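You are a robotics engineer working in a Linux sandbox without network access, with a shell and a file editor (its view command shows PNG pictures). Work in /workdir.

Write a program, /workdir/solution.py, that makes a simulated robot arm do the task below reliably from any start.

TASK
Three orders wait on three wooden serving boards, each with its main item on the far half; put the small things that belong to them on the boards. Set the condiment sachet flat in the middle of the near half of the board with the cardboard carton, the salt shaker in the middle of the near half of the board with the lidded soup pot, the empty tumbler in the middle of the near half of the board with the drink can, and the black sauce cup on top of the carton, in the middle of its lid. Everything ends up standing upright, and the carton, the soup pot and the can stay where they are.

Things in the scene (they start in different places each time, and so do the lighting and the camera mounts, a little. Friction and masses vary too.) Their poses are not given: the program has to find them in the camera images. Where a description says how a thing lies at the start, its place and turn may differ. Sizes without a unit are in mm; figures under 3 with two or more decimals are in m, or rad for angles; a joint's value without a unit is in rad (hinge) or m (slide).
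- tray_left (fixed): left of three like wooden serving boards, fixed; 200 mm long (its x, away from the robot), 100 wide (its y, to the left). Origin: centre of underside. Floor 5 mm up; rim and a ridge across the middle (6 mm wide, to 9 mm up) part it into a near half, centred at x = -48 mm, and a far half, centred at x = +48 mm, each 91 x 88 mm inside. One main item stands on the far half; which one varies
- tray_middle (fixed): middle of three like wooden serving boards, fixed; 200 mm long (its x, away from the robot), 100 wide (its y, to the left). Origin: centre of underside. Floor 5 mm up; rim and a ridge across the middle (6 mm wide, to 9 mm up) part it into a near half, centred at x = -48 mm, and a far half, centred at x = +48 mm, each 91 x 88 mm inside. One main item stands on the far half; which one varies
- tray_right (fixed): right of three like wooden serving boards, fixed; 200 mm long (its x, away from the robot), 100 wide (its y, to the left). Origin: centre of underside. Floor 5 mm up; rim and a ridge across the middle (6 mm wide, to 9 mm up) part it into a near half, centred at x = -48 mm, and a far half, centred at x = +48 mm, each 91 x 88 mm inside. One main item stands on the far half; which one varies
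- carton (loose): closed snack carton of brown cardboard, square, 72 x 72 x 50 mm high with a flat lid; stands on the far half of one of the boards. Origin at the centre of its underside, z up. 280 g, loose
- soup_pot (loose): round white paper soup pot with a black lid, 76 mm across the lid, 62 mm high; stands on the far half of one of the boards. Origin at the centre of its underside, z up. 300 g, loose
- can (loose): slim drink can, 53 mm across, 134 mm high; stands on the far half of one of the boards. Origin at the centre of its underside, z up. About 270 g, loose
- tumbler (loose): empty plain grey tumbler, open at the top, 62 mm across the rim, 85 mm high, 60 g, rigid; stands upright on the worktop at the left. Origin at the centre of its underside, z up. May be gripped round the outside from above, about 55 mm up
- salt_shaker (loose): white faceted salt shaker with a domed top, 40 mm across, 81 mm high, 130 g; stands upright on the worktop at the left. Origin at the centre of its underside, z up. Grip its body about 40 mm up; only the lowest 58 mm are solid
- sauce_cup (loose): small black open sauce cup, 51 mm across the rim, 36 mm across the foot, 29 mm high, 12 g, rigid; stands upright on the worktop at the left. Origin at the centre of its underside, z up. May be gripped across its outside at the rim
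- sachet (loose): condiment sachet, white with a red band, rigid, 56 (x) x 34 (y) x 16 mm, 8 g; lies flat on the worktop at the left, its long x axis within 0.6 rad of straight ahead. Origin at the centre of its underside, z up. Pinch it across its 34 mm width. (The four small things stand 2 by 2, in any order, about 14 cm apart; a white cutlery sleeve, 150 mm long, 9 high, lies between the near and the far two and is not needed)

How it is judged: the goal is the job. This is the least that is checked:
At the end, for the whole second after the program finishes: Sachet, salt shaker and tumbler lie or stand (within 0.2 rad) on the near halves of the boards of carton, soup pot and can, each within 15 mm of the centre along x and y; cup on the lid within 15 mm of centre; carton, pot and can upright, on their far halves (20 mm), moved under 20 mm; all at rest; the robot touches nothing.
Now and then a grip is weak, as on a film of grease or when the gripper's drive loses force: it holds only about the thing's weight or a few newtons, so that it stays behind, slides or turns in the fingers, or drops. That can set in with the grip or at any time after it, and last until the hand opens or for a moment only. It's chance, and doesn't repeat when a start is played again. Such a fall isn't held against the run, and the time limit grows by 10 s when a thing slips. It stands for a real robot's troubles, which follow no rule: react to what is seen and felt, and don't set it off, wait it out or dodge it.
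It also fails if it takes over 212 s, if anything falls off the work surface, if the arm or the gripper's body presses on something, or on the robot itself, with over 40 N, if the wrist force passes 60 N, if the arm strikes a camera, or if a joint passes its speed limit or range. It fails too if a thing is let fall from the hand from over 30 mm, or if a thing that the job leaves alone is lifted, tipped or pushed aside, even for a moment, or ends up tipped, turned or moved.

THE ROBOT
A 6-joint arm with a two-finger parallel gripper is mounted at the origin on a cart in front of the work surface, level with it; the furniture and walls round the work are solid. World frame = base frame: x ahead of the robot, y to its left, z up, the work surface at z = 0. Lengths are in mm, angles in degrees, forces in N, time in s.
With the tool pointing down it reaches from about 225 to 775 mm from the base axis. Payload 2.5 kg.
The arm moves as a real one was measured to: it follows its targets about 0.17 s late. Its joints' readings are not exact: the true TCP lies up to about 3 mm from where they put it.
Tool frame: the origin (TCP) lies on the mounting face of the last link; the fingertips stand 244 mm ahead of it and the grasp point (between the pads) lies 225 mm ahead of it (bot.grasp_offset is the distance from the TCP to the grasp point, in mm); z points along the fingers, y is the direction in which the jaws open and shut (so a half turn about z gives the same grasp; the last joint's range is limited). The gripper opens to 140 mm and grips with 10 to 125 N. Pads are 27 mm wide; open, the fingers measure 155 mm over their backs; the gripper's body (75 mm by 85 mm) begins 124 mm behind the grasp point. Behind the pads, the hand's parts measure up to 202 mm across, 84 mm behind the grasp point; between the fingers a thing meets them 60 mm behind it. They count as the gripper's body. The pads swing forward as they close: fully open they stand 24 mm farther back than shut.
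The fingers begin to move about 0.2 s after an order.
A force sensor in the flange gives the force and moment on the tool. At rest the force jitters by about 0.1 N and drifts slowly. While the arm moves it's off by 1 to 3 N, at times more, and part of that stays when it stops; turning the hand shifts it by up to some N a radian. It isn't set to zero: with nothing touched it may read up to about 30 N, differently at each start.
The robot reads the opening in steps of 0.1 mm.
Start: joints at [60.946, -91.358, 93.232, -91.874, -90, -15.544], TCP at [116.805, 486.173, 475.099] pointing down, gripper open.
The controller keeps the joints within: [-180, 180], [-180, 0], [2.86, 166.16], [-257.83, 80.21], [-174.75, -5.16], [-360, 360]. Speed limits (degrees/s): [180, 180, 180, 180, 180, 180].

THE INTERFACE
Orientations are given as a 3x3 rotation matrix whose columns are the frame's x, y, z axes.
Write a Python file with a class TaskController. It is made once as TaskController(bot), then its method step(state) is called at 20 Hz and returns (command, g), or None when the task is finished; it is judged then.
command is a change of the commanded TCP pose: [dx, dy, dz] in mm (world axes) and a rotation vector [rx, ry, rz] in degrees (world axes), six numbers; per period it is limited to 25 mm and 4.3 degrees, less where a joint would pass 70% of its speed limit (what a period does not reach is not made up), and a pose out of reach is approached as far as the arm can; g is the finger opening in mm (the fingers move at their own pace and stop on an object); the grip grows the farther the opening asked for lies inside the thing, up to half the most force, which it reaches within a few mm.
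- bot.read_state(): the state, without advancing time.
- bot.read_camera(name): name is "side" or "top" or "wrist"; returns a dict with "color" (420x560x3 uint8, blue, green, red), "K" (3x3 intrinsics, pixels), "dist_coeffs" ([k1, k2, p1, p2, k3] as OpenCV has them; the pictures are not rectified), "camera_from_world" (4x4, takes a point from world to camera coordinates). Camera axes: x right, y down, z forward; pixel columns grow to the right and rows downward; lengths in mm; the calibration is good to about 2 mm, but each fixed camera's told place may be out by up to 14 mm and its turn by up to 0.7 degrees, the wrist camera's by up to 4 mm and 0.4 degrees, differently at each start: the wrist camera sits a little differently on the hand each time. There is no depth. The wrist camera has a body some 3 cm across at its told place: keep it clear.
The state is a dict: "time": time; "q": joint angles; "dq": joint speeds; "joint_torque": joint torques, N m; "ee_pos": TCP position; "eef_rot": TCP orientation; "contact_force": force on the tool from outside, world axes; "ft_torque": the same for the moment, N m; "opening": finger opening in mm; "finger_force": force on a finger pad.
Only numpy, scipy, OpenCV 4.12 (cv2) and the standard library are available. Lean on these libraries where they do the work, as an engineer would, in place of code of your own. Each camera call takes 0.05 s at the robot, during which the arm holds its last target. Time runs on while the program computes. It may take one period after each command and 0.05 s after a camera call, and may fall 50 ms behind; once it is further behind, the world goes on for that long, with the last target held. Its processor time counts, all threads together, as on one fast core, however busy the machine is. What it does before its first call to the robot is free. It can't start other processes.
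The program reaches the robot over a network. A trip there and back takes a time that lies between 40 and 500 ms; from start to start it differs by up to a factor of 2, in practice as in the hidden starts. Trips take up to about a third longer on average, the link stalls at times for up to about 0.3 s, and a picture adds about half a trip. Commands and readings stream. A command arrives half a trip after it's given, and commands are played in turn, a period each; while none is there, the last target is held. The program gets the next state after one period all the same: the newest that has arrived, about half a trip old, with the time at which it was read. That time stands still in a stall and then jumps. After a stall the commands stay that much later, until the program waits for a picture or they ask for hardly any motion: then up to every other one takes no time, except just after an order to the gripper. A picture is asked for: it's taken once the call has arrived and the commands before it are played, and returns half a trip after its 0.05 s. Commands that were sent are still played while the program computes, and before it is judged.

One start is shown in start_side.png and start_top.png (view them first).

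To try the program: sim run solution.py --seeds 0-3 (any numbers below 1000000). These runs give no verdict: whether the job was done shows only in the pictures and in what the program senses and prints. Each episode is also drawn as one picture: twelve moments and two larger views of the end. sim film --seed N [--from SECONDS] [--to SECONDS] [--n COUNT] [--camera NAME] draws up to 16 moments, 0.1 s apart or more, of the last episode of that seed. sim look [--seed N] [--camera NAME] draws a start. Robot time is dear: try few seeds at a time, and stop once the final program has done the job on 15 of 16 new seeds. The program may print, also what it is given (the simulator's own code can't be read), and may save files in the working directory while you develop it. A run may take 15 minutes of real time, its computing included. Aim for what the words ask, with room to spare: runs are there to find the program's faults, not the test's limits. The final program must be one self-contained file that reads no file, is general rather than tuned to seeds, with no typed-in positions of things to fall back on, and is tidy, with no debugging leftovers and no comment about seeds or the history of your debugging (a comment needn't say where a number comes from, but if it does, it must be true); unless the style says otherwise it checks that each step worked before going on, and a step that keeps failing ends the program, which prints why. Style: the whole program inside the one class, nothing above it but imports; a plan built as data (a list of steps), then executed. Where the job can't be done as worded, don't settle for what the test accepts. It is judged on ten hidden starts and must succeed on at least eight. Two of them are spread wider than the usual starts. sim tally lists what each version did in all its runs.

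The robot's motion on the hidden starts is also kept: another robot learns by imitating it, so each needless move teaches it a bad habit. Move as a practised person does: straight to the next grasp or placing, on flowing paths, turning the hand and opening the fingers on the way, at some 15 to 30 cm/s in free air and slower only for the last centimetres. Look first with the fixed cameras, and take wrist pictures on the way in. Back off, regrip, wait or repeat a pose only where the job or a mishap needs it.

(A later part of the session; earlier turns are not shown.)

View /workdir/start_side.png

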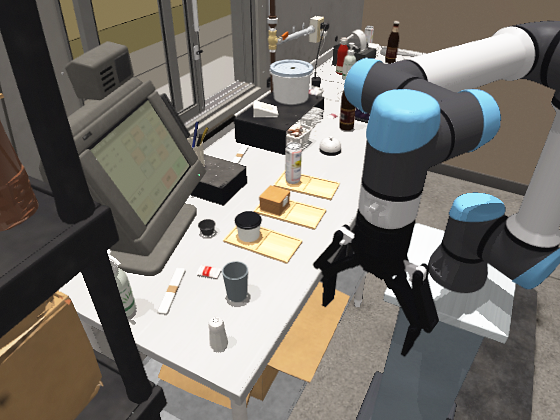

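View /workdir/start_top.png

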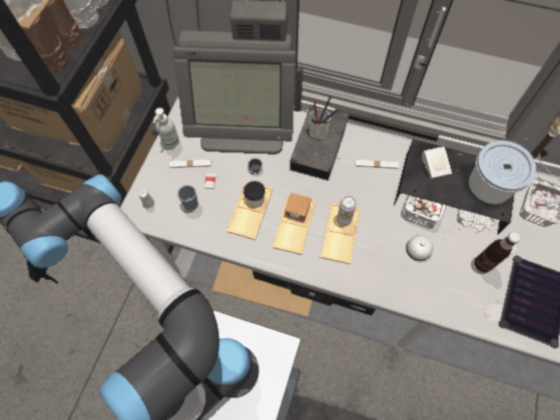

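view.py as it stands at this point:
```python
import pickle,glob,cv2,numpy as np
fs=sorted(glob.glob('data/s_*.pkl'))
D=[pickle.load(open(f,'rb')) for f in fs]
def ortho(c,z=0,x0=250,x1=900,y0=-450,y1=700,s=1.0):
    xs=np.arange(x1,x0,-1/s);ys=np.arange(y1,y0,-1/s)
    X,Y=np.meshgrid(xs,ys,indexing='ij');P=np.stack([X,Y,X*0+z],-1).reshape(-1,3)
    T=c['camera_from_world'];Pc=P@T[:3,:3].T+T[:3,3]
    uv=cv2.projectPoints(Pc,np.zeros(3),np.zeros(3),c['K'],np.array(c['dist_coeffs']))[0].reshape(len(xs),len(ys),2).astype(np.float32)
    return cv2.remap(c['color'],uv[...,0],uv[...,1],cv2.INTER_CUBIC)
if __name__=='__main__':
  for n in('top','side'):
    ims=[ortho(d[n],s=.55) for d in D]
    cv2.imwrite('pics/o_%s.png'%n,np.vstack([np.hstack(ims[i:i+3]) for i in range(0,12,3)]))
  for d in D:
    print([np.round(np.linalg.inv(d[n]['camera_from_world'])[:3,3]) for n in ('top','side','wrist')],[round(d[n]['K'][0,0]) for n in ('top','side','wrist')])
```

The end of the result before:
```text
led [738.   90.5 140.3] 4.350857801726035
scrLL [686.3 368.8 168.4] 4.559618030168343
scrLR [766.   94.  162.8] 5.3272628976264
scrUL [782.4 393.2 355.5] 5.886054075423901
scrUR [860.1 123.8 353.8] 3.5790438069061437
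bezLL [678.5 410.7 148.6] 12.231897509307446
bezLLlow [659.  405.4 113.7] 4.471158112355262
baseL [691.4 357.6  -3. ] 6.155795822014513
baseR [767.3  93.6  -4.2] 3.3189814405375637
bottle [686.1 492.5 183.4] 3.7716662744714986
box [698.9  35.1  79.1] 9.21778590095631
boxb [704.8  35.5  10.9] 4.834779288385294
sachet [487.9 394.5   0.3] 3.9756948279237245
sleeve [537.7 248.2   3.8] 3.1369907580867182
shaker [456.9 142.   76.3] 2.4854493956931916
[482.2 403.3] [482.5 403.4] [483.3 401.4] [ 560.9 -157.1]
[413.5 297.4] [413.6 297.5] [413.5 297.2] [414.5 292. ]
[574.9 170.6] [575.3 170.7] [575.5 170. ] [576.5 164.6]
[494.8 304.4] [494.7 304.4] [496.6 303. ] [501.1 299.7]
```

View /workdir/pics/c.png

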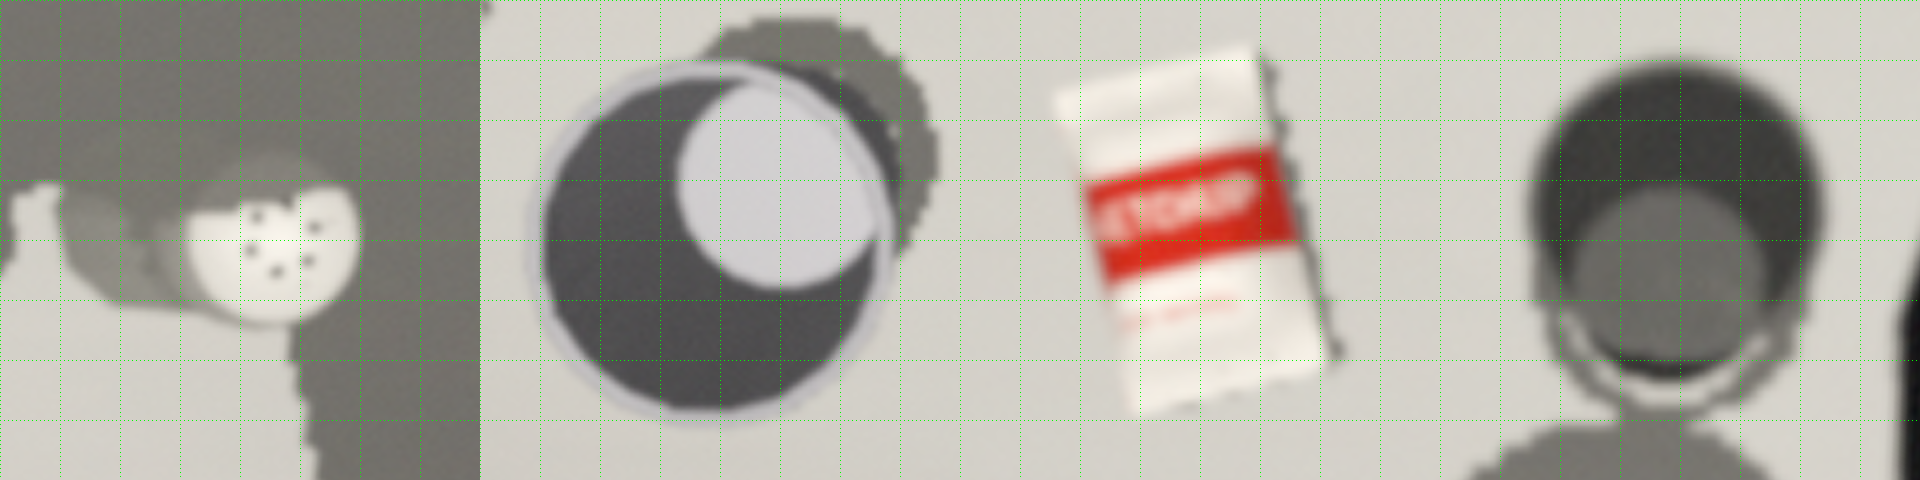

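```bash
cd /workdir; cat > v4.py <<'E'
import pickle,glob,cv2,numpy as np
np.set_printoptions(precision=2,suppress=True,linewidth=200)
fs=sorted(glob.glob('data/w_*.pkl'))
L=[pickle.load(open(f,'rb')) for f in fs]
def fk(q,d,a):
    T=np.diag([-1.,-1,1,1]);al=[np.pi/2,0,0,np.pi/2,-np.pi/2,0]
    for t,dd,aa,l in zip(np.radians(q),d,a,al):
        c,s,cl,sl=np.cos(t),np.sin(t),np.cos(l),np.sin(l)
        T=T@np.array([[c,-s*cl,s*sl,aa*c],[s,c*cl,-c*sl,aa*s],[0,sl,cl,dd],[0,0,0,1]])
    return T
for i in (0,60,120):
  st=L[0][0][i][0];print(st['q'],st['ee_pos'],st['eef_rot'][:,0])
  for d,a in [([89.159,0,0,109.15,94.65,82.3],[0,-425,-392.25,0,0,0]),([162.5,0,0,133.3,99.7,99.6],[0,-425,-392.2,0,0,0])]:
    T=fk(st['q'],d,a);print('  ',T[:3,3],T[:3,0])
D=pickle.load(open(sorted(glob.glob('data/s_*'))[0],'rb'))
H=np.eye(4);H[:3,:3]=D['state']['eef_rot'];H[:3,3]=D['state']['ee_pos']
CT=D['wrist']['camera_from_world']@H;print(np.linalg.inv(CT))
def parts(w):
    h=w/2;zj=65+np.sqrt(1e4-(h-5)**2);s,c=(h-5)/100,(zj-65)/100
    e=(30.6+18*s+26*c,65+18*c-26*s)
    return [(13.5,[(h,zj+79),(h+7.5,zj+79),(h+17,zj+25),(h,zj+14)]),(13.5,[(h,zj+25),(h+17,zj+25),(h+31,zj+4),(h+31,zj-6),(h,zj)]),
      (13.5,[(h+31,zj+4),(h+19,zj),(e[0]-8,e[1]),(e[0]+7,e[1])]),(18,[(h+1,zj+12),(h+14,zj+8),(19,71),(6,71)])]
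ims=[]
for k in (0,3):
 for p in [p for p in L[k][1] if p[0]=='wrist'][1:]:
    c=p[1];im=cv2.undistort(c['color'],c['K'],np.array(c['dist_coeffs']));im=(255*(im/255.)**.5).astype(np.uint8)
    for sg in(1,-1):
      for x,poly in parts(p[3]):
        P=np.array([(sx*x,sg*y,z,1) for sx in(1,-1) for y,z in poly])@CT.T;u=P[:,:3]@c['K'].T;u=u[:,:2]/u[:,2:]
        cv2.polylines(im,[cv2.convexHull(np.round(u).astype(np.int32))],True,(0,255,0))
    ims.append(im[200:])
cv2.imwrite('pics/c.png',cv2.resize(np.vstack([np.hstack(ims[i::4]) for i in range(4)]),None,fx=1.5,fy=1.5))
E
python3 v4.py
```

View /workdir/pics/c.png

```text
[ 60.95 -91.36  93.23 -91.87 -90.   -15.54] [116.8  486.17 475.1 ] [0.23 0.97 0.  ]
   [136.05 469.65 418.92] [ 0.97 -0.23 -0.  ]
   [117.37 485.75 474.96] [ 0.97 -0.23 -0.  ]
[  19.99  -77.3    81.74  -94.45  -90.   -160.03] [503.25 325.68 447.36] [-1. -0. -0.]
   [506.95 300.58 391.16] [-0.  1.  0.]
   [503.4  324.99 447.21] [-0.  1.  0.]
[ -26.47  -91.91  103.35 -101.44  -90.   -206.47] [480.51 -89.53 410.04] [-1. -0. -0.]
   [ 464.86 -109.5   353.81] [-0.  1.  0.]
   [480.11 -90.11 409.86] [-0.  1.  0.]
[[-0.   -0.97 -0.25 84.36]
 [ 1.   -0.   -0.    2.77]
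 [ 0.   -0.25  0.97 18.97]
 [ 0.    0.    0.    1.  ]]
```

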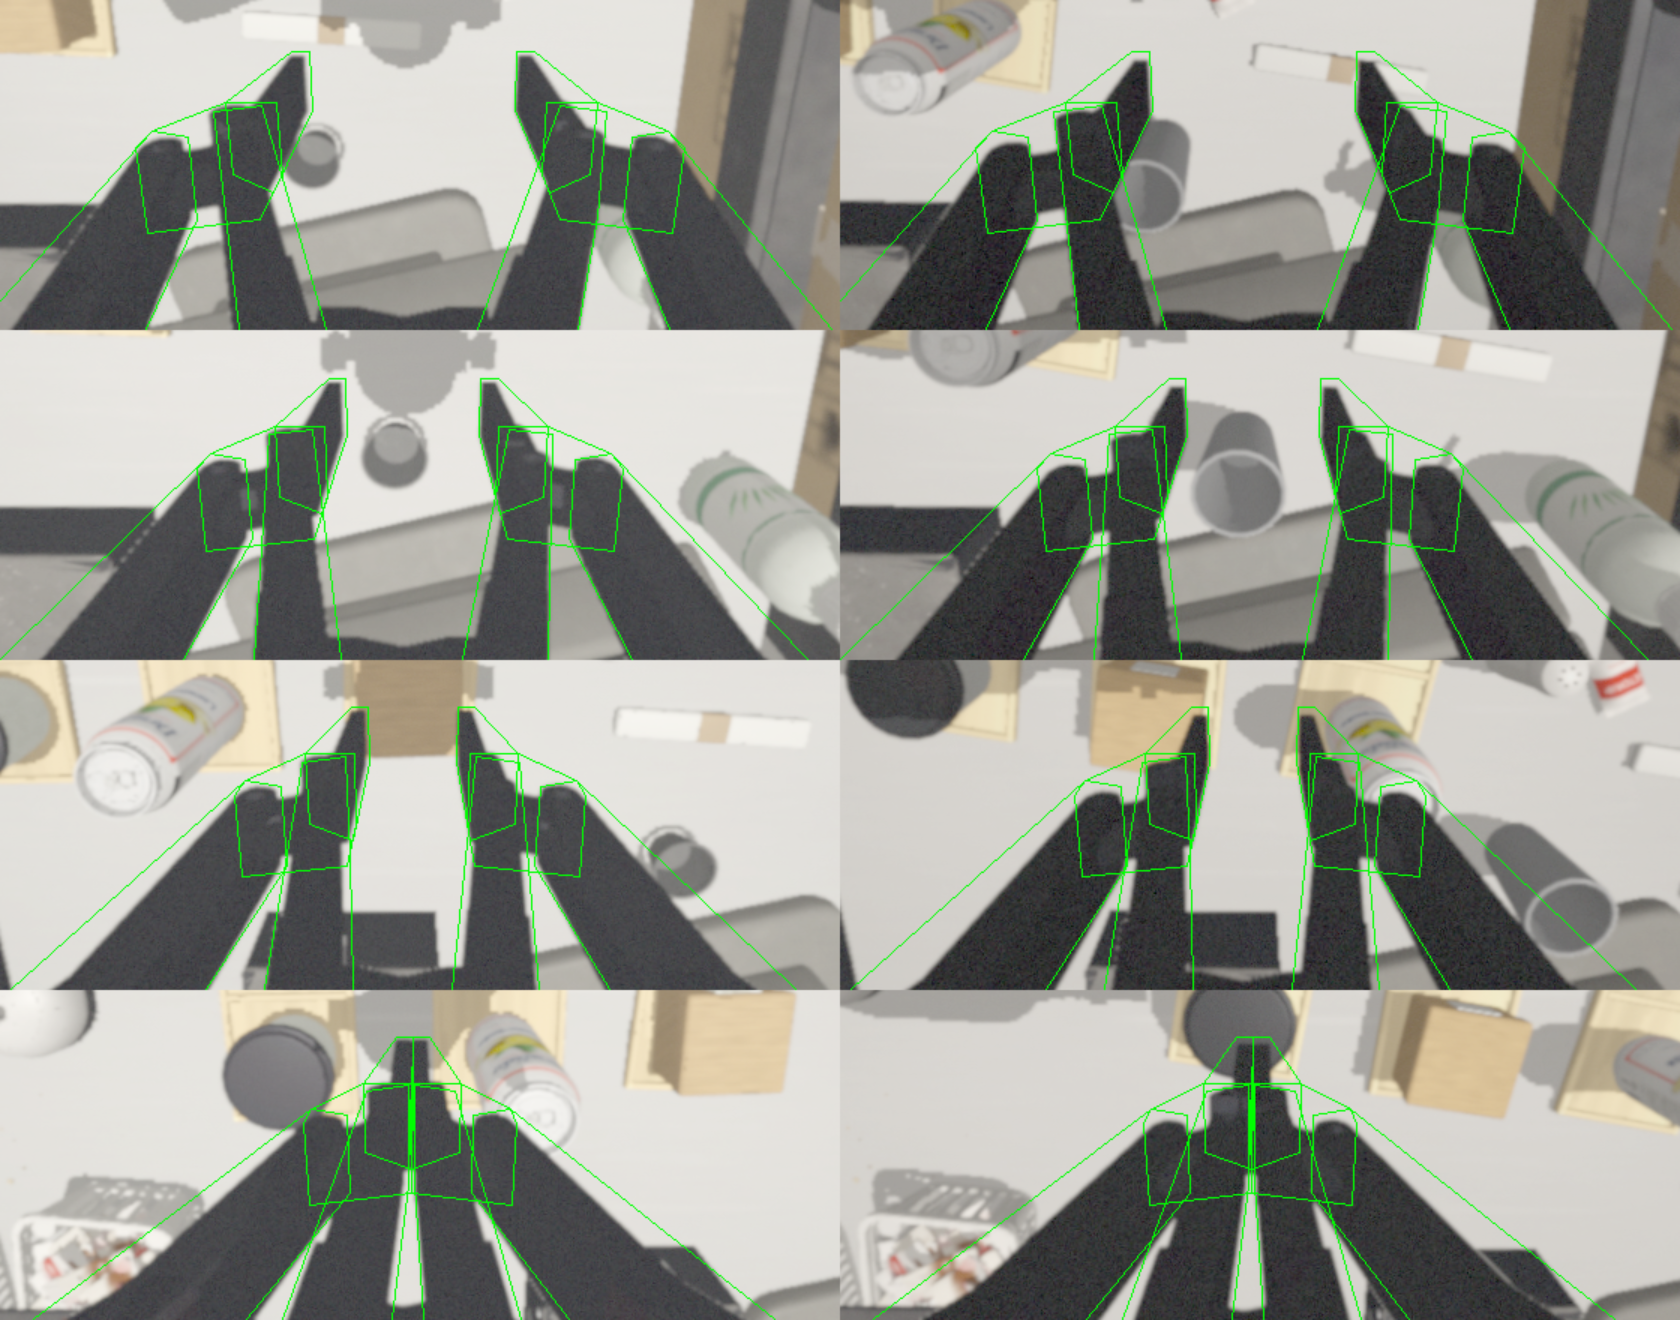

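```bash
cd /workdir; mkdir -p parts; cat > parts/00_head.py <<'E'
import itertools

import cv2
import numpy as np
from scipy.interpolate import BSpline
from scipy.optimize import linear_sum_assignment
from scipy.spatial.transform import Rotation, Slerp


class TaskController:
    """Completes three orders: finds boards and things, plans a list of steps and carries it out.

    Lengths are in mm and angles in radians; poses are 4x4 matrices in the base frame.
    """

    class Failure(Exception):
        """A step did not work; the message says why."""

    # The job: each small thing, the main item whose order it belongs to, and where it goes.
    JOB = {"sachet": ("carton", "board"), "shaker": ("pot", "board"),
           "tumbler": ("can", "board"), "cup": ("carton", "lid")}
    MAINS = ("carton", "pot", "can")

    # Round things as (height, radius) profiles, the others as boxes (x, y, z).
    PROFILE = {"tumbler": [(0, 24.5), (85, 31)], "cup": [(0, 18), (29, 25.5)],
               "shaker": [(0, 20), (58, 15), (71, 14.7), (77, 10.5), (81, 3)],
               "pot": [(0, 30), (54, 38), (62, 38)], "can": [(0, 26.5), (124, 26.5), (134, 24)]}
    BOX = {"sachet": (56, 34, 16), "carton": (72, 72, 50), "board": (200, 100, 9), "sleeve": (20, 150, 9)}
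    BOARD_FLOOR, BOARD_HALF = 5.0, 48.0

    # The cell: the worktop's extent in x and y, and keep-out boxes round its fixed furniture
    # as (centre, half sizes, yaw, pitch).
    WORKTOP = ((325, 790), (-520, 555))
    FURNITURE = [((783, 261, 240), (50, 178, 135), 0.285, 0.48),    # till screen
                 ((850, 265, 12), (125, 140, 12), 0.285, 0.0),      # till foot
                 ((680, 492, 95), (36, 36, 95), 0.0, 0.0),          # soap bottle
                 ((815, -28, 38), (110, 70, 38), 0.0, 0.0),         # pen stand
                 ((830, -540, 55), (135, 200, 55), 0.0, 0.0),       # hotplate
                 ((800, 800, 500), (330, 200, 500), 0.0, 0.0)]      # shelves
E
cat > parts/20_vision.py <<'E'

    # ------------------------------------------------------------------ geometry

    @staticmethod
    def pose(xyz=(0, 0, 0), yaw=0.0, pitch=0.0):
        T = np.eye(4)
        T[:3, :3] = Rotation.from_euler("ZY", [yaw, pitch]).as_matrix()
        T[:3, 3] = xyz
        return T

    @staticmethod
    def apply(T, points):
        """Points (m, 3) under one pose, or under each of several."""
        return points @ np.swapaxes(T[..., :3, :3], -1, -2) + T[..., None, :3, 3]

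    @staticmethod
    def yaw_of(T):
        return np.arctan2(T[1, 0], T[0, 0])

    @staticmethod
    def tilt_of(T):
        return np.arccos(np.clip(T[2, 2], -1, 1))

    @staticmethod
    def ring(z, radius, n=32):
        a = np.linspace(0, 2 * np.pi, n, endpoint=False)
        return np.c_[radius * np.cos(a), radius * np.sin(a), np.full(n, float(z))]

    @staticmethod
    def resample(corners, n, spacing=None):
        """n points round a closed polygon, evenly spread as measured in `spacing` (default: itself)."""
        ruler = corners if spacing is None else spacing
        s = np.r_[0, np.cumsum(np.linalg.norm(np.roll(ruler, -1, 0) - ruler, axis=1))]
        at = (np.arange(n) + 0.5) * s[-1] / n
        return np.stack([np.interp(at, s, np.r_[c, c[0]]) for c in corners.T], axis=1)

    def rectangle(self, size_x, size_y, z, n, x=0.0):
        signs = np.array([(1, 1), (-1, 1), (-1, -1), (1, -1)])
        return self.resample(np.c_[signs * (size_x / 2, size_y / 2) + (x, 0), np.full(4, float(z))], n)

    def solid(self, kind, n=32):
        """Points whose convex hull is the thing, in its own frame."""
        if kind in self.PROFILE:
            return np.vstack([self.ring(z, r, n) for z, r in self.PROFILE[kind]])
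        return np.array(list(itertools.product((-.5, .5), (-.5, .5), (0, 1)))) * self.BOX[kind]

    def height(self, kind):
        return self.PROFILE[kind][-1][0] if kind in self.PROFILE else self.BOX[kind][2]

    @staticmethod
    def knuckle_z(opening):
        """Tool z of the joint that carries a pad; it swings on a 100 mm link, 79 mm behind the tip."""
        return 65 + np.sqrt(100 ** 2 - (opening / 2 - 5) ** 2)

    def finger_parts(self, opening):
        """The fingers' links as convex point sets in the tool frame."""
        h, z = opening / 2, self.knuckle_z(opening)
        sin, cos = (h - 5) / 100, (z - 65) / 100
        ey, ez = 30.6 + 18 * sin + 26 * cos, 65 + 18 * cos - 26 * sin
        links = [(13.5, [(h, z + 79), (h + 7.5, z + 79), (h + 15, z + 25), (h, z + 14)]),
                 (13.5, [(h, z + 25), (h + 17, z + 25), (h + 31, z + 4), (h + 31, z - 6), (h, z)]),
                 (13.5, [(h + 31, z + 4), (h + 19, z), (ey - 8, ez), (ey + 4, ez)]),
                 (18.0, [(h + 1, z + 12), (h + 14, z + 8), (19, 71), (6, 71)])]
        return [np.array([(x, side * y, z) for x in (-half, half) for y, z in outline])
                for side in (-1, 1) for half, outline in links]

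    # ------------------------------------------------------------------ vision

    def prepare(self, shot):
        """Rectifies a picture and derives the maps that outlines are matched against."""
        K = np.asarray(shot["K"], float)
        image = cv2.undistort(shot["color"], K, np.asarray(shot["dist_coeffs"], float))
        b, g, r = cv2.split(cv2.GaussianBlur(cv2.log(image.astype(np.float32) + 20), (0, 0), 0.7))
        view = {"image": image, "P": K @ shot["camera_from_world"][:3], "edges": {},
                "camera": np.linalg.inv(shot["camera_from_world"]),
                "maps": {"light": (b + g + r) / 3, "yellow": (r + g) / 2 - b, "red": r - g}}
        for name, noise in (("light", 0.10), ("yellow", 0.15), ("red", 0.12)):
            gx, gy = (cv2.Sobel(view["maps"][name], cv2.CV_32F, *d) for d in ((1, 0), (0, 1)))
            scale = cv2.dilate(cv2.magnitude(gx, gy), np.ones((5, 5))) + noise
            view["edges"][name] = cv2.merge([gx / scale, gy / scale])
        spots = cv2.morphologyEx(view["maps"]["light"], cv2.MORPH_BLACKHAT, np.ones((7, 7)))
        view["maps"]["spots"] = spots / (cv2.dilate(spots, np.ones((5, 5))) + 0.04)
        view["open"] = np.zeros(image.shape[:2], np.float32)
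        view["open"][4:-4, 4:-4] = 1
        return view

    @staticmethod
    def project(view, points):
        uvw = points @ view["P"][:, :3].T + view["P"][:, 3]
        return (uvw[..., :2] / np.maximum(uvw[..., 2:], 1.0)).astype(np.float32)

    @staticmethod
    def sample(image, uv):
        return cv2.remap(image, uv, None, cv2.INTER_LINEAR)

    def hidden(self, view, bodies, border):
        """A copy of the view in which the given convex point sets, plus a border in pixels, are ignored."""
        mask = view["open"].copy()
        for body in bodies:
            hull = cv2.convexHull(np.round(self.project(view, body)).astype(np.int32))
            cv2.fillConvexPoly(mask, hull, 0)
            cv2.polylines(mask, [hull], True, 0, 2 * border)
        return {**view, "open": mask}

    def features(self, kind, view, T):
        """Closed loops to look for, in the thing's frame: (points, map, test, weight).

        Tests: 'higher' / 'lower' ask for an edge with the map higher / lower inside the loop,
        'edge' for either, 'holes' for the ring of seven holes in the shaker's top.
        """
        if kind == "board":
            return [(self.rectangle(200, 100, 8, 90), "yellow", "higher", 1.0)]
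        if kind == "sleeve":
            return [(self.rectangle(20, 150, 8, 50), "light", "higher", 1.0),
                    (self.rectangle(20, 18, 9, 16), "yellow", "higher", 1.0)]
        if kind == "sachet":
            return [(self.rectangle(16, 32.5, 14.5, 36, x=2.3), "red", "higher", 1.0),
                    (self.rectangle(55, 33, 9, 40), "light", "edge", 0.3)]
        body = self.solid(kind)
        uv = self.project(view, self.apply(T, body))
        hull = cv2.convexHull(uv, returnPoints=False)[:, 0]
        outline = self.resample(body[hull], 48, uv[hull])
        if kind == "carton":
            return [(self.rectangle(72, 72, 50, 48), "light", "edge", 1.0), (outline, "red", "higher", 1.0)]
        loops = [(outline, "light", "lower" if kind == "cup" else "edge", 1.0)]
        if T[:3, 2] @ (view["camera"][:3, 3] - T[:3, 3]) > 1.3 * self.height(kind):
            loops += {"tumbler": [(self.ring(85, 28.2), "light", "lower", 1.0)],
                      "cup": [(self.ring(29, 25), "light", "lower", 1.0)],
                      "shaker": [(self.ring(72, 14.5), "light", "edge", 0.7)],
                      "pot": [(self.ring(61, 38), "light", "lower", 2.0)],
                      "can": [(self.ring(134, 24), "light", "edge", 1.0)]}[kind]
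            if kind == "shaker" and np.linalg.norm(view["camera"][:3, 3] - T[:3, 3]) < 520:
                loops.append((self.ring(79.5, 5.7, 42), "spots", "holes", 1.0))
        return loops

    def facing(self, view, poses):
        """Round things' poses, each spun about its own axis until its x axis faces the camera."""
        poses = poses.copy()
        axis = poses[:, :3, 2]
        y = np.cross(axis, view["camera"][:3, 3] - poses[:, :3, 3] + 1e-6)
        poses[:, :3, 1] = y / np.linalg.norm(y, axis=1, keepdims=True)
        poses[:, :3, 0] = np.cross(poses[:, :3, 1], axis)
        return poses

    def match(self, kind, view, poses):
        """How well the picture shows the thing at each of these similar poses: about 0 (not) to 1."""
        if kind in self.PROFILE:
            poses = self.facing(view, poses)
        loops = self.features(kind, view, poses[len(poses) // 2])
        PT = (view["P"] @ poses).astype(np.float32)
        total = np.zeros(len(poses))
        for points, name, test, weight in loops:
            uvw = (PT.reshape(-1, 4) @ np.c_[points, np.ones(len(points))].T.astype(np.float32)).reshape(len(poses), 3, -1)
            u, v = uvw[:, 0] / uvw[:, 2], uvw[:, 1] / uvw[:, 2]
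            uv = cv2.merge([u, v])
            seen = self.sample(view["open"], uv)
            if test == "holes":
                spots = (self.sample(view["maps"][name], uv) * seen).reshape(len(poses), 7, -1)
                phases = spots.mean(axis=1)
                total += weight * (phases.max(axis=1) - phases.min(axis=1))
                continue
            tu, tv = np.roll(u, -1, 1) - np.roll(u, 1, 1), np.roll(v, -1, 1) - np.roll(v, 1, 1)
            gu, gv = cv2.split(self.sample(view["edges"][name], uv))
            seen /= cv2.magnitude(tu, tv) + 1e-6
            inward = (gv * tu - gu * tv) * np.sign(np.sum(u * tv - v * tu, axis=1, keepdims=True))
            across = {"higher": inward, "lower": -inward, "edge": np.abs(inward)}[test]
            if test != "edge":
                across = np.maximum(across, 0)
            total += weight * np.mean((across - 0.7 * np.abs(gu * tu + gv * tv)) * seen, axis=1)
        return total / sum(loop[3] for loop in loops)

    def fit(self, kind, views, T, freedoms, pivot=None):
        """Best pose near T and its match, by a grid search that narrows down.

        freedoms: (axis, span, step) with axis 0-2 a shift along, 3-5 a turn about, an axis of
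        the frame `pivot` (default: the world's axes at the thing's origin).
        """
        pivot = self.pose(T[:3, 3]) if pivot is None else pivot
        local = np.linalg.inv(pivot) @ T
        axes = [f[0] for f in freedoms]
        steps = np.array([f[2] for f in freedoms], float)
        grids = [step * np.arange(-round(span / step), round(span / step) + 1) for _, span, step in freedoms]
        for _ in range(4):
            motion = np.zeros((np.prod([len(g) for g in grids]), 6))
            motion[:, axes] = np.stack(np.meshgrid(*grids), axis=-1).reshape(len(motion), -1)
            moves = np.tile(np.eye(4), (len(motion), 1, 1))
            moves[:, :3, :3] = Rotation.from_rotvec(motion[:, 3:]).as_matrix()
            moves[:, :3, 3] = motion[:, :3]
            poses = pivot @ moves @ local
            scores = np.mean([self.match(kind, view, poses) for view in views], axis=0)
            best = np.argmax(scores)
            steps /= 2
            grids = [centre + step * np.arange(-2, 3) for centre, step in zip(motion[best, axes], steps)]
        return poses[best], scores[best]

    def worktop_grid(self, step):
        (x0, x1), (y0, y1) = self.WORKTOP
        x, y = np.meshgrid(np.arange(x0, x1, step), np.arange(y0, y1, step), indexing="ij")
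        return np.stack([x, y, np.zeros_like(x)], axis=-1).astype(float)

    def level(self, view, name, points):
        """A map's values at world points (n, m, 3), relative to the bare worktop's."""
        bare = np.median(self.sample(view["maps"][name], self.project(view, self.worktop_grid(25)[:12])))
        return self.sample(view["maps"][name] - bare, self.project(view, points))

    def find_boards(self, top):
        """The three boards from left to right."""
        grid = self.worktop_grid(3)[:-20] + (0, 0, 8)
        wood = cv2.morphologyEx((self.level(top, "yellow", grid) > 0.17).astype(np.uint8),
                                cv2.MORPH_OPEN, np.ones((5, 5)))
        _, labels, stats, _ = cv2.connectedComponentsWithStats(wood)
        boards = []
        for label in 1 + np.flatnonzero(stats[1:, cv2.CC_STAT_AREA] * 9 > 6000):
            points = grid[labels == label]
            near_x = np.percentile(points[:, 0], 2)
            guess = self.pose((near_x + 96, points[points[:, 0] < near_x + 90, 1].mean(), 0))
            boards.append(self.fit("board", [top], guess, [(0, 16, 4), (1, 24, 4), (5, 0.42, 0.06)]))
        boards = [T for T, score in sorted(boards, key=lambda b: -b[1])[:3] if score > 0.25]
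        if len(boards) < 3:
            raise self.Failure(f"the top camera shows {len(boards)} boards instead of 3")
        return sorted(boards, key=lambda T: -T[1, 3])

    def find_mains(self, top, boards):
        """Which board (by index) each main item stands on, from the colour of its lid."""
        merit = np.zeros((3, 3))
        for j, board in enumerate(boards):
            lid = {kind: self.apply(board, self.ring(self.height(kind), 14) + (self.BOARD_HALF, 0, 5))[None]
                   for kind in self.MAINS}
            merit[:, j] = (2 * self.level(top, "red", lid["carton"]).mean(),
                           -self.level(top, "light", lid["pot"]).mean(),
                           self.level(top, "light", lid["can"]).mean() - self.level(top, "yellow", lid["can"]).mean())
        return dict(zip(self.MAINS, linear_sum_assignment(merit, maximize=True)[1]))

    def shifted(self, view, offset):
        """The view with its camera moved, so that everything it shows moves by the offset."""
        return {**view, "P": view["P"] @ self.pose(-offset), "camera": self.pose(offset) @ view["camera"]}

    def aligned(self, top, side):
        """The two fixed views, each moved half way so that they agree on the boards' place."""
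        grid = self.worktop_grid(2)[:-30] + (0, 0, 6)
        plans = [np.clip(self.level(v, "yellow", grid), 0.08, 0.25) + np.clip(self.level(v, "red", grid), 0.3, 0.6)
                 for v in (top, side)]
        reach = 20
        agreement = cv2.matchTemplate(np.pad(plans[1], reach, "edge"), plans[0], cv2.TM_CCOEFF)
        row, column = np.unravel_index(np.argmax(agreement), agreement.shape)
        half = np.array([row - reach, column - reach, 0.0])
        return self.shifted(top, half), self.shifted(side, -half)

    def search(self, kind, views, spots, attitudes):
        """The best pose among these spots and attitudes (poses at the origin), refined, and its match."""
        best, best_score = None, -np.inf
        for attitude in attitudes:
            poses = np.tile(attitude, (len(spots), 1, 1))
            poses[:, :3, 3] += spots
            scores = np.mean([self.match(kind, view, poses) for view in views], axis=0)
            if scores.max() > best_score:
                best, best_score = poses[np.argmax(scores)], scores.max()
        return self.fit(kind, views, best, self.resting_freedoms(kind, best, 4, 0.15))

    def resting_freedoms(self, kind, T, span, turn):
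        """How a thing lying like this can move on a flat surface."""
        if kind in self.PROFILE and abs(T[2, 2]) > 0.9:
            return [(0, span, 1.5), (1, span, 1.5)]
        return [(0, span, 2.5), (1, span, 2.5), (5, turn, 0.05)]

    def find_small_things(self, top, side, left_board):
        """Poses of the four small things and the sleeve on the worktop left of the boards."""
        spots = self.worktop_grid(4).reshape(-1, 3)
        spots = spots[(self.apply(np.linalg.inv(left_board), spots)[:, 1] > 55) | (spots[:, 0] > left_board[0, 3] + 110)]
        spots = spots[(spots[:, 1] > left_board[1, 3] - 40) & (self.distance(spots + (0, 0, 10), self.furniture) > 8)]
        found, views = {}, [top, side]
        turns = [self.pose(yaw=yaw) for yaw in np.arange(-0.75, 0.8, 0.15)]

        def at(name, z):
            return self.level(top, name, spots[None] + (0, 0, z))[0]
        likely = {"sachet": at("red", 14) > 0.5 * at("red", 14).max(),
                  "tumbler": at("light", 60) < -0.25, "cup": at("light", 25) < -0.35,
                  "sleeve": (at("yellow", 9) > 0.08) & (at("light", 9) > -0.5),
                  "shaker": (at("light", 76) > -0.3) & (at("light", 76) > at("light", 25) + 0.05)}
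        for kind, mask in likely.items():
            for other, (T, _) in found.items():
                if other != "sleeve":
                    mask = mask & (np.linalg.norm(spots - T[:3, 3], axis=1) > 36)
            if not mask.any():
                raise self.Failure(f"the fixed cameras do not show the {kind}")
            found[kind] = self.search(kind, views, spots[mask], [np.eye(4)] if kind in self.PROFILE else turns)
            body = self.apply(found[kind][0], self.solid(kind))
            views = [self.hidden(view, [body], 1) for view in views]
        return found

    # ------------------------------------------------------------------ clearance

    def body(self, kind, T):
        """A thing as an obstacle: (frame at its centre, inverted; half sizes; radius added in x and y)."""
        h = self.height(kind) / 2
        if kind in self.PROFILE:
            size = (0, 0, h), max(r for _, r in self.PROFILE[kind])
        else:
            size = np.array(self.BOX[kind]) / 2, 0.0
        return (np.linalg.inv(T @ self.pose((0, 0, h))), *size)

    def distance(self, points, obstacles):
        """Signed distance from each point (..., 3) to the nearest obstacle."""
        flat = points.reshape(-1, 3).T.astype(np.float32)
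        nearest = np.full(flat.shape[1], np.inf, np.float32)
        for inverse, half, radius in obstacles:
            M = inverse.astype(np.float32)
            x, y, z = np.abs(M[:3, :3] @ flat + M[:3, 3:]) - np.float32(half)[:, None]
            r = np.sqrt(np.maximum(x, 0) ** 2 + np.maximum(y, 0) ** 2) + np.minimum(np.maximum(x, y), 0) - radius
            d = np.sqrt(np.maximum(r, 0) ** 2 + np.maximum(z, 0) ** 2) + np.minimum(np.maximum(r, z), 0)
            np.minimum(nearest, d, out=nearest)
        return nearest.reshape(points.shape[:-1])
E
cat > dv.py <<'E'
import pickle,glob,cv2,numpy as np,time
cv2.setNumThreads(1)
np.set_printoptions(precision=1,suppress=True,linewidth=200)
exec(open('parts/00_head.py').read()+open('parts/20_vision.py').read())
C=TaskController.__new__(TaskController)
C.furniture=[(np.linalg.inv(C.pose(c,y,p)),h,0.) for c,h,y,p in C.FURNITURE]
def draw(view,things,s=3):
    im=cv2.resize(view['image'],None,fx=s,fy=s,interpolation=cv2.INTER_CUBIC)
    for k,T in things:
        if k in C.PROFILE: T=C.facing(view,T[None])[0]
        for pts,*_ in C.features(k,view,T):
            for u in C.project(view,C.apply(T,pts)): cv2.circle(im,tuple(np.round((u+.5)*s-.5).astype(int).tolist()),1,{'cup':(0,255,255),'shaker':(255,0,255),'tumbler':(0,255,0)}.get(k,(255,80,0)),-1)
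    return im
def scene(t,s):
    top,side=C.prepare(t),C.prepare(s);t0=top
    top,side=C.aligned(top,side)
    B=C.find_boards(top);M=C.find_mains(top,B);F=C.find_small_things(top,side,B[0])
    return top,side,B,M,F,(top['camera']-t0['camera'])[:2,3]
if __name__=='__main__':
  S=[(d['top'],d['side']) for d in (pickle.load(open(f,'rb')) for f in sorted(glob.glob('data/s_*.pkl')))]
  a=[];b=[]
  for t,s in S:
    t0=time.process_time();top,side,B,M,F,sh=scene(t,s)
    print('%.2f'%(time.process_time()-t0),sh,[int(v) for v in M.values()],{k:round(float(v[1]),2) for k,v in F.items()})
    th=[('board',T) for T in B]+[(k,v[0]) for k,v in F.items()]+[(k,B[j]@C.pose((48,0,5))) for k,j in M.items()]
    a.append(draw(top,th,2.4)[290:680,290:950]);b.append(draw(side,th,2.4)[340:860,300:900])
  cv2.imwrite('pics/a.png',np.vstack([np.hstack(a[i:i+3]) for i in range(0,12,3)]))
  cv2.imwrite('pics/b.png',np.vstack([np.hstack(b[i:i+4]) for i in range(0,12,4)]))
E
OMP_NUM_THREADS=1 python3 dv.py
```

View /workdir/pics/b.png

```text
0.46 [-10.  15.] [2, 0, 1] {'sachet': 0.51, 'tumbler': 0.38, 'cup': 0.54, 'sleeve': 0.24, 'shaker': 0.29}
1.71 [5. 1.] [0, 2, 1] {'sachet': 0.36, 'tumbler': 0.56, 'cup': 0.63, 'sleeve': 0.48, 'shaker': 0.45}
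0.78 [ 4. -9.] [1, 2, 0] {'sachet': 0.43, 'tumbler': 0.59, 'cup': 0.63, 'sleeve': 0.28, 'shaker': 0.32}
0.83 [-3.  9.] [1, 2, 0] {'sachet': 0.52, 'tumbler': 0.45, 'cup': 0.49, 'sleeve': 0.33, 'shaker': 0.3}
0.63 [2. 8.] [1, 2, 0] {'sachet': 0.48, 'tumbler': 0.58, 'cup': 0.58, 'sleeve': 0.45, 'shaker': 0.35}
0.72 [2. 5.] [2, 0, 1] {'sachet': 0.41, 'tumbler': 0.51, 'cup': 0.61, 'sleeve': 0.43, 'shaker': 0.35}
0.55 [4. 2.] [0, 2, 1] {'sachet': 0.41, 'tumbler': 0.57, 'cup': 0.63, 'sleeve': 0.46, 'shaker': 0.34}
0.59 [-1.  4.] [0, 1, 2] {'sachet': 0.47, 'tumbler': 0.55, 'cup': 0.59, 'sleeve': 0.46, 'shaker': 0.38}
0.68 [-4. -9.] [0, 1, 2] {'sachet': 0.35, 'tumbler': 0.49, 'cup': 0.53, 'sleeve': 0.38, 'shaker': 0.37}
0.56 [-13.  20.] [1, 0, 2] {'sachet': 0.53, 'tumbler': 0.42, 'cup': 0.36, 'sleeve': 0.28, 'shaker': 0.24}
0.68 [-1. 13.] [2, 0, 1] {'sachet': 0.41, 'tumbler': 0.57, 'cup': 0.54, 'sleeve': 0.32, 'shaker': 0.27}
0.77 [20. -1.] [1, 2, 0] {'sachet': 0.39, 'tumbler': 0.59, 'cup': 0.61, 'sleeve': 0.47, 'shaker': 0.3}
```

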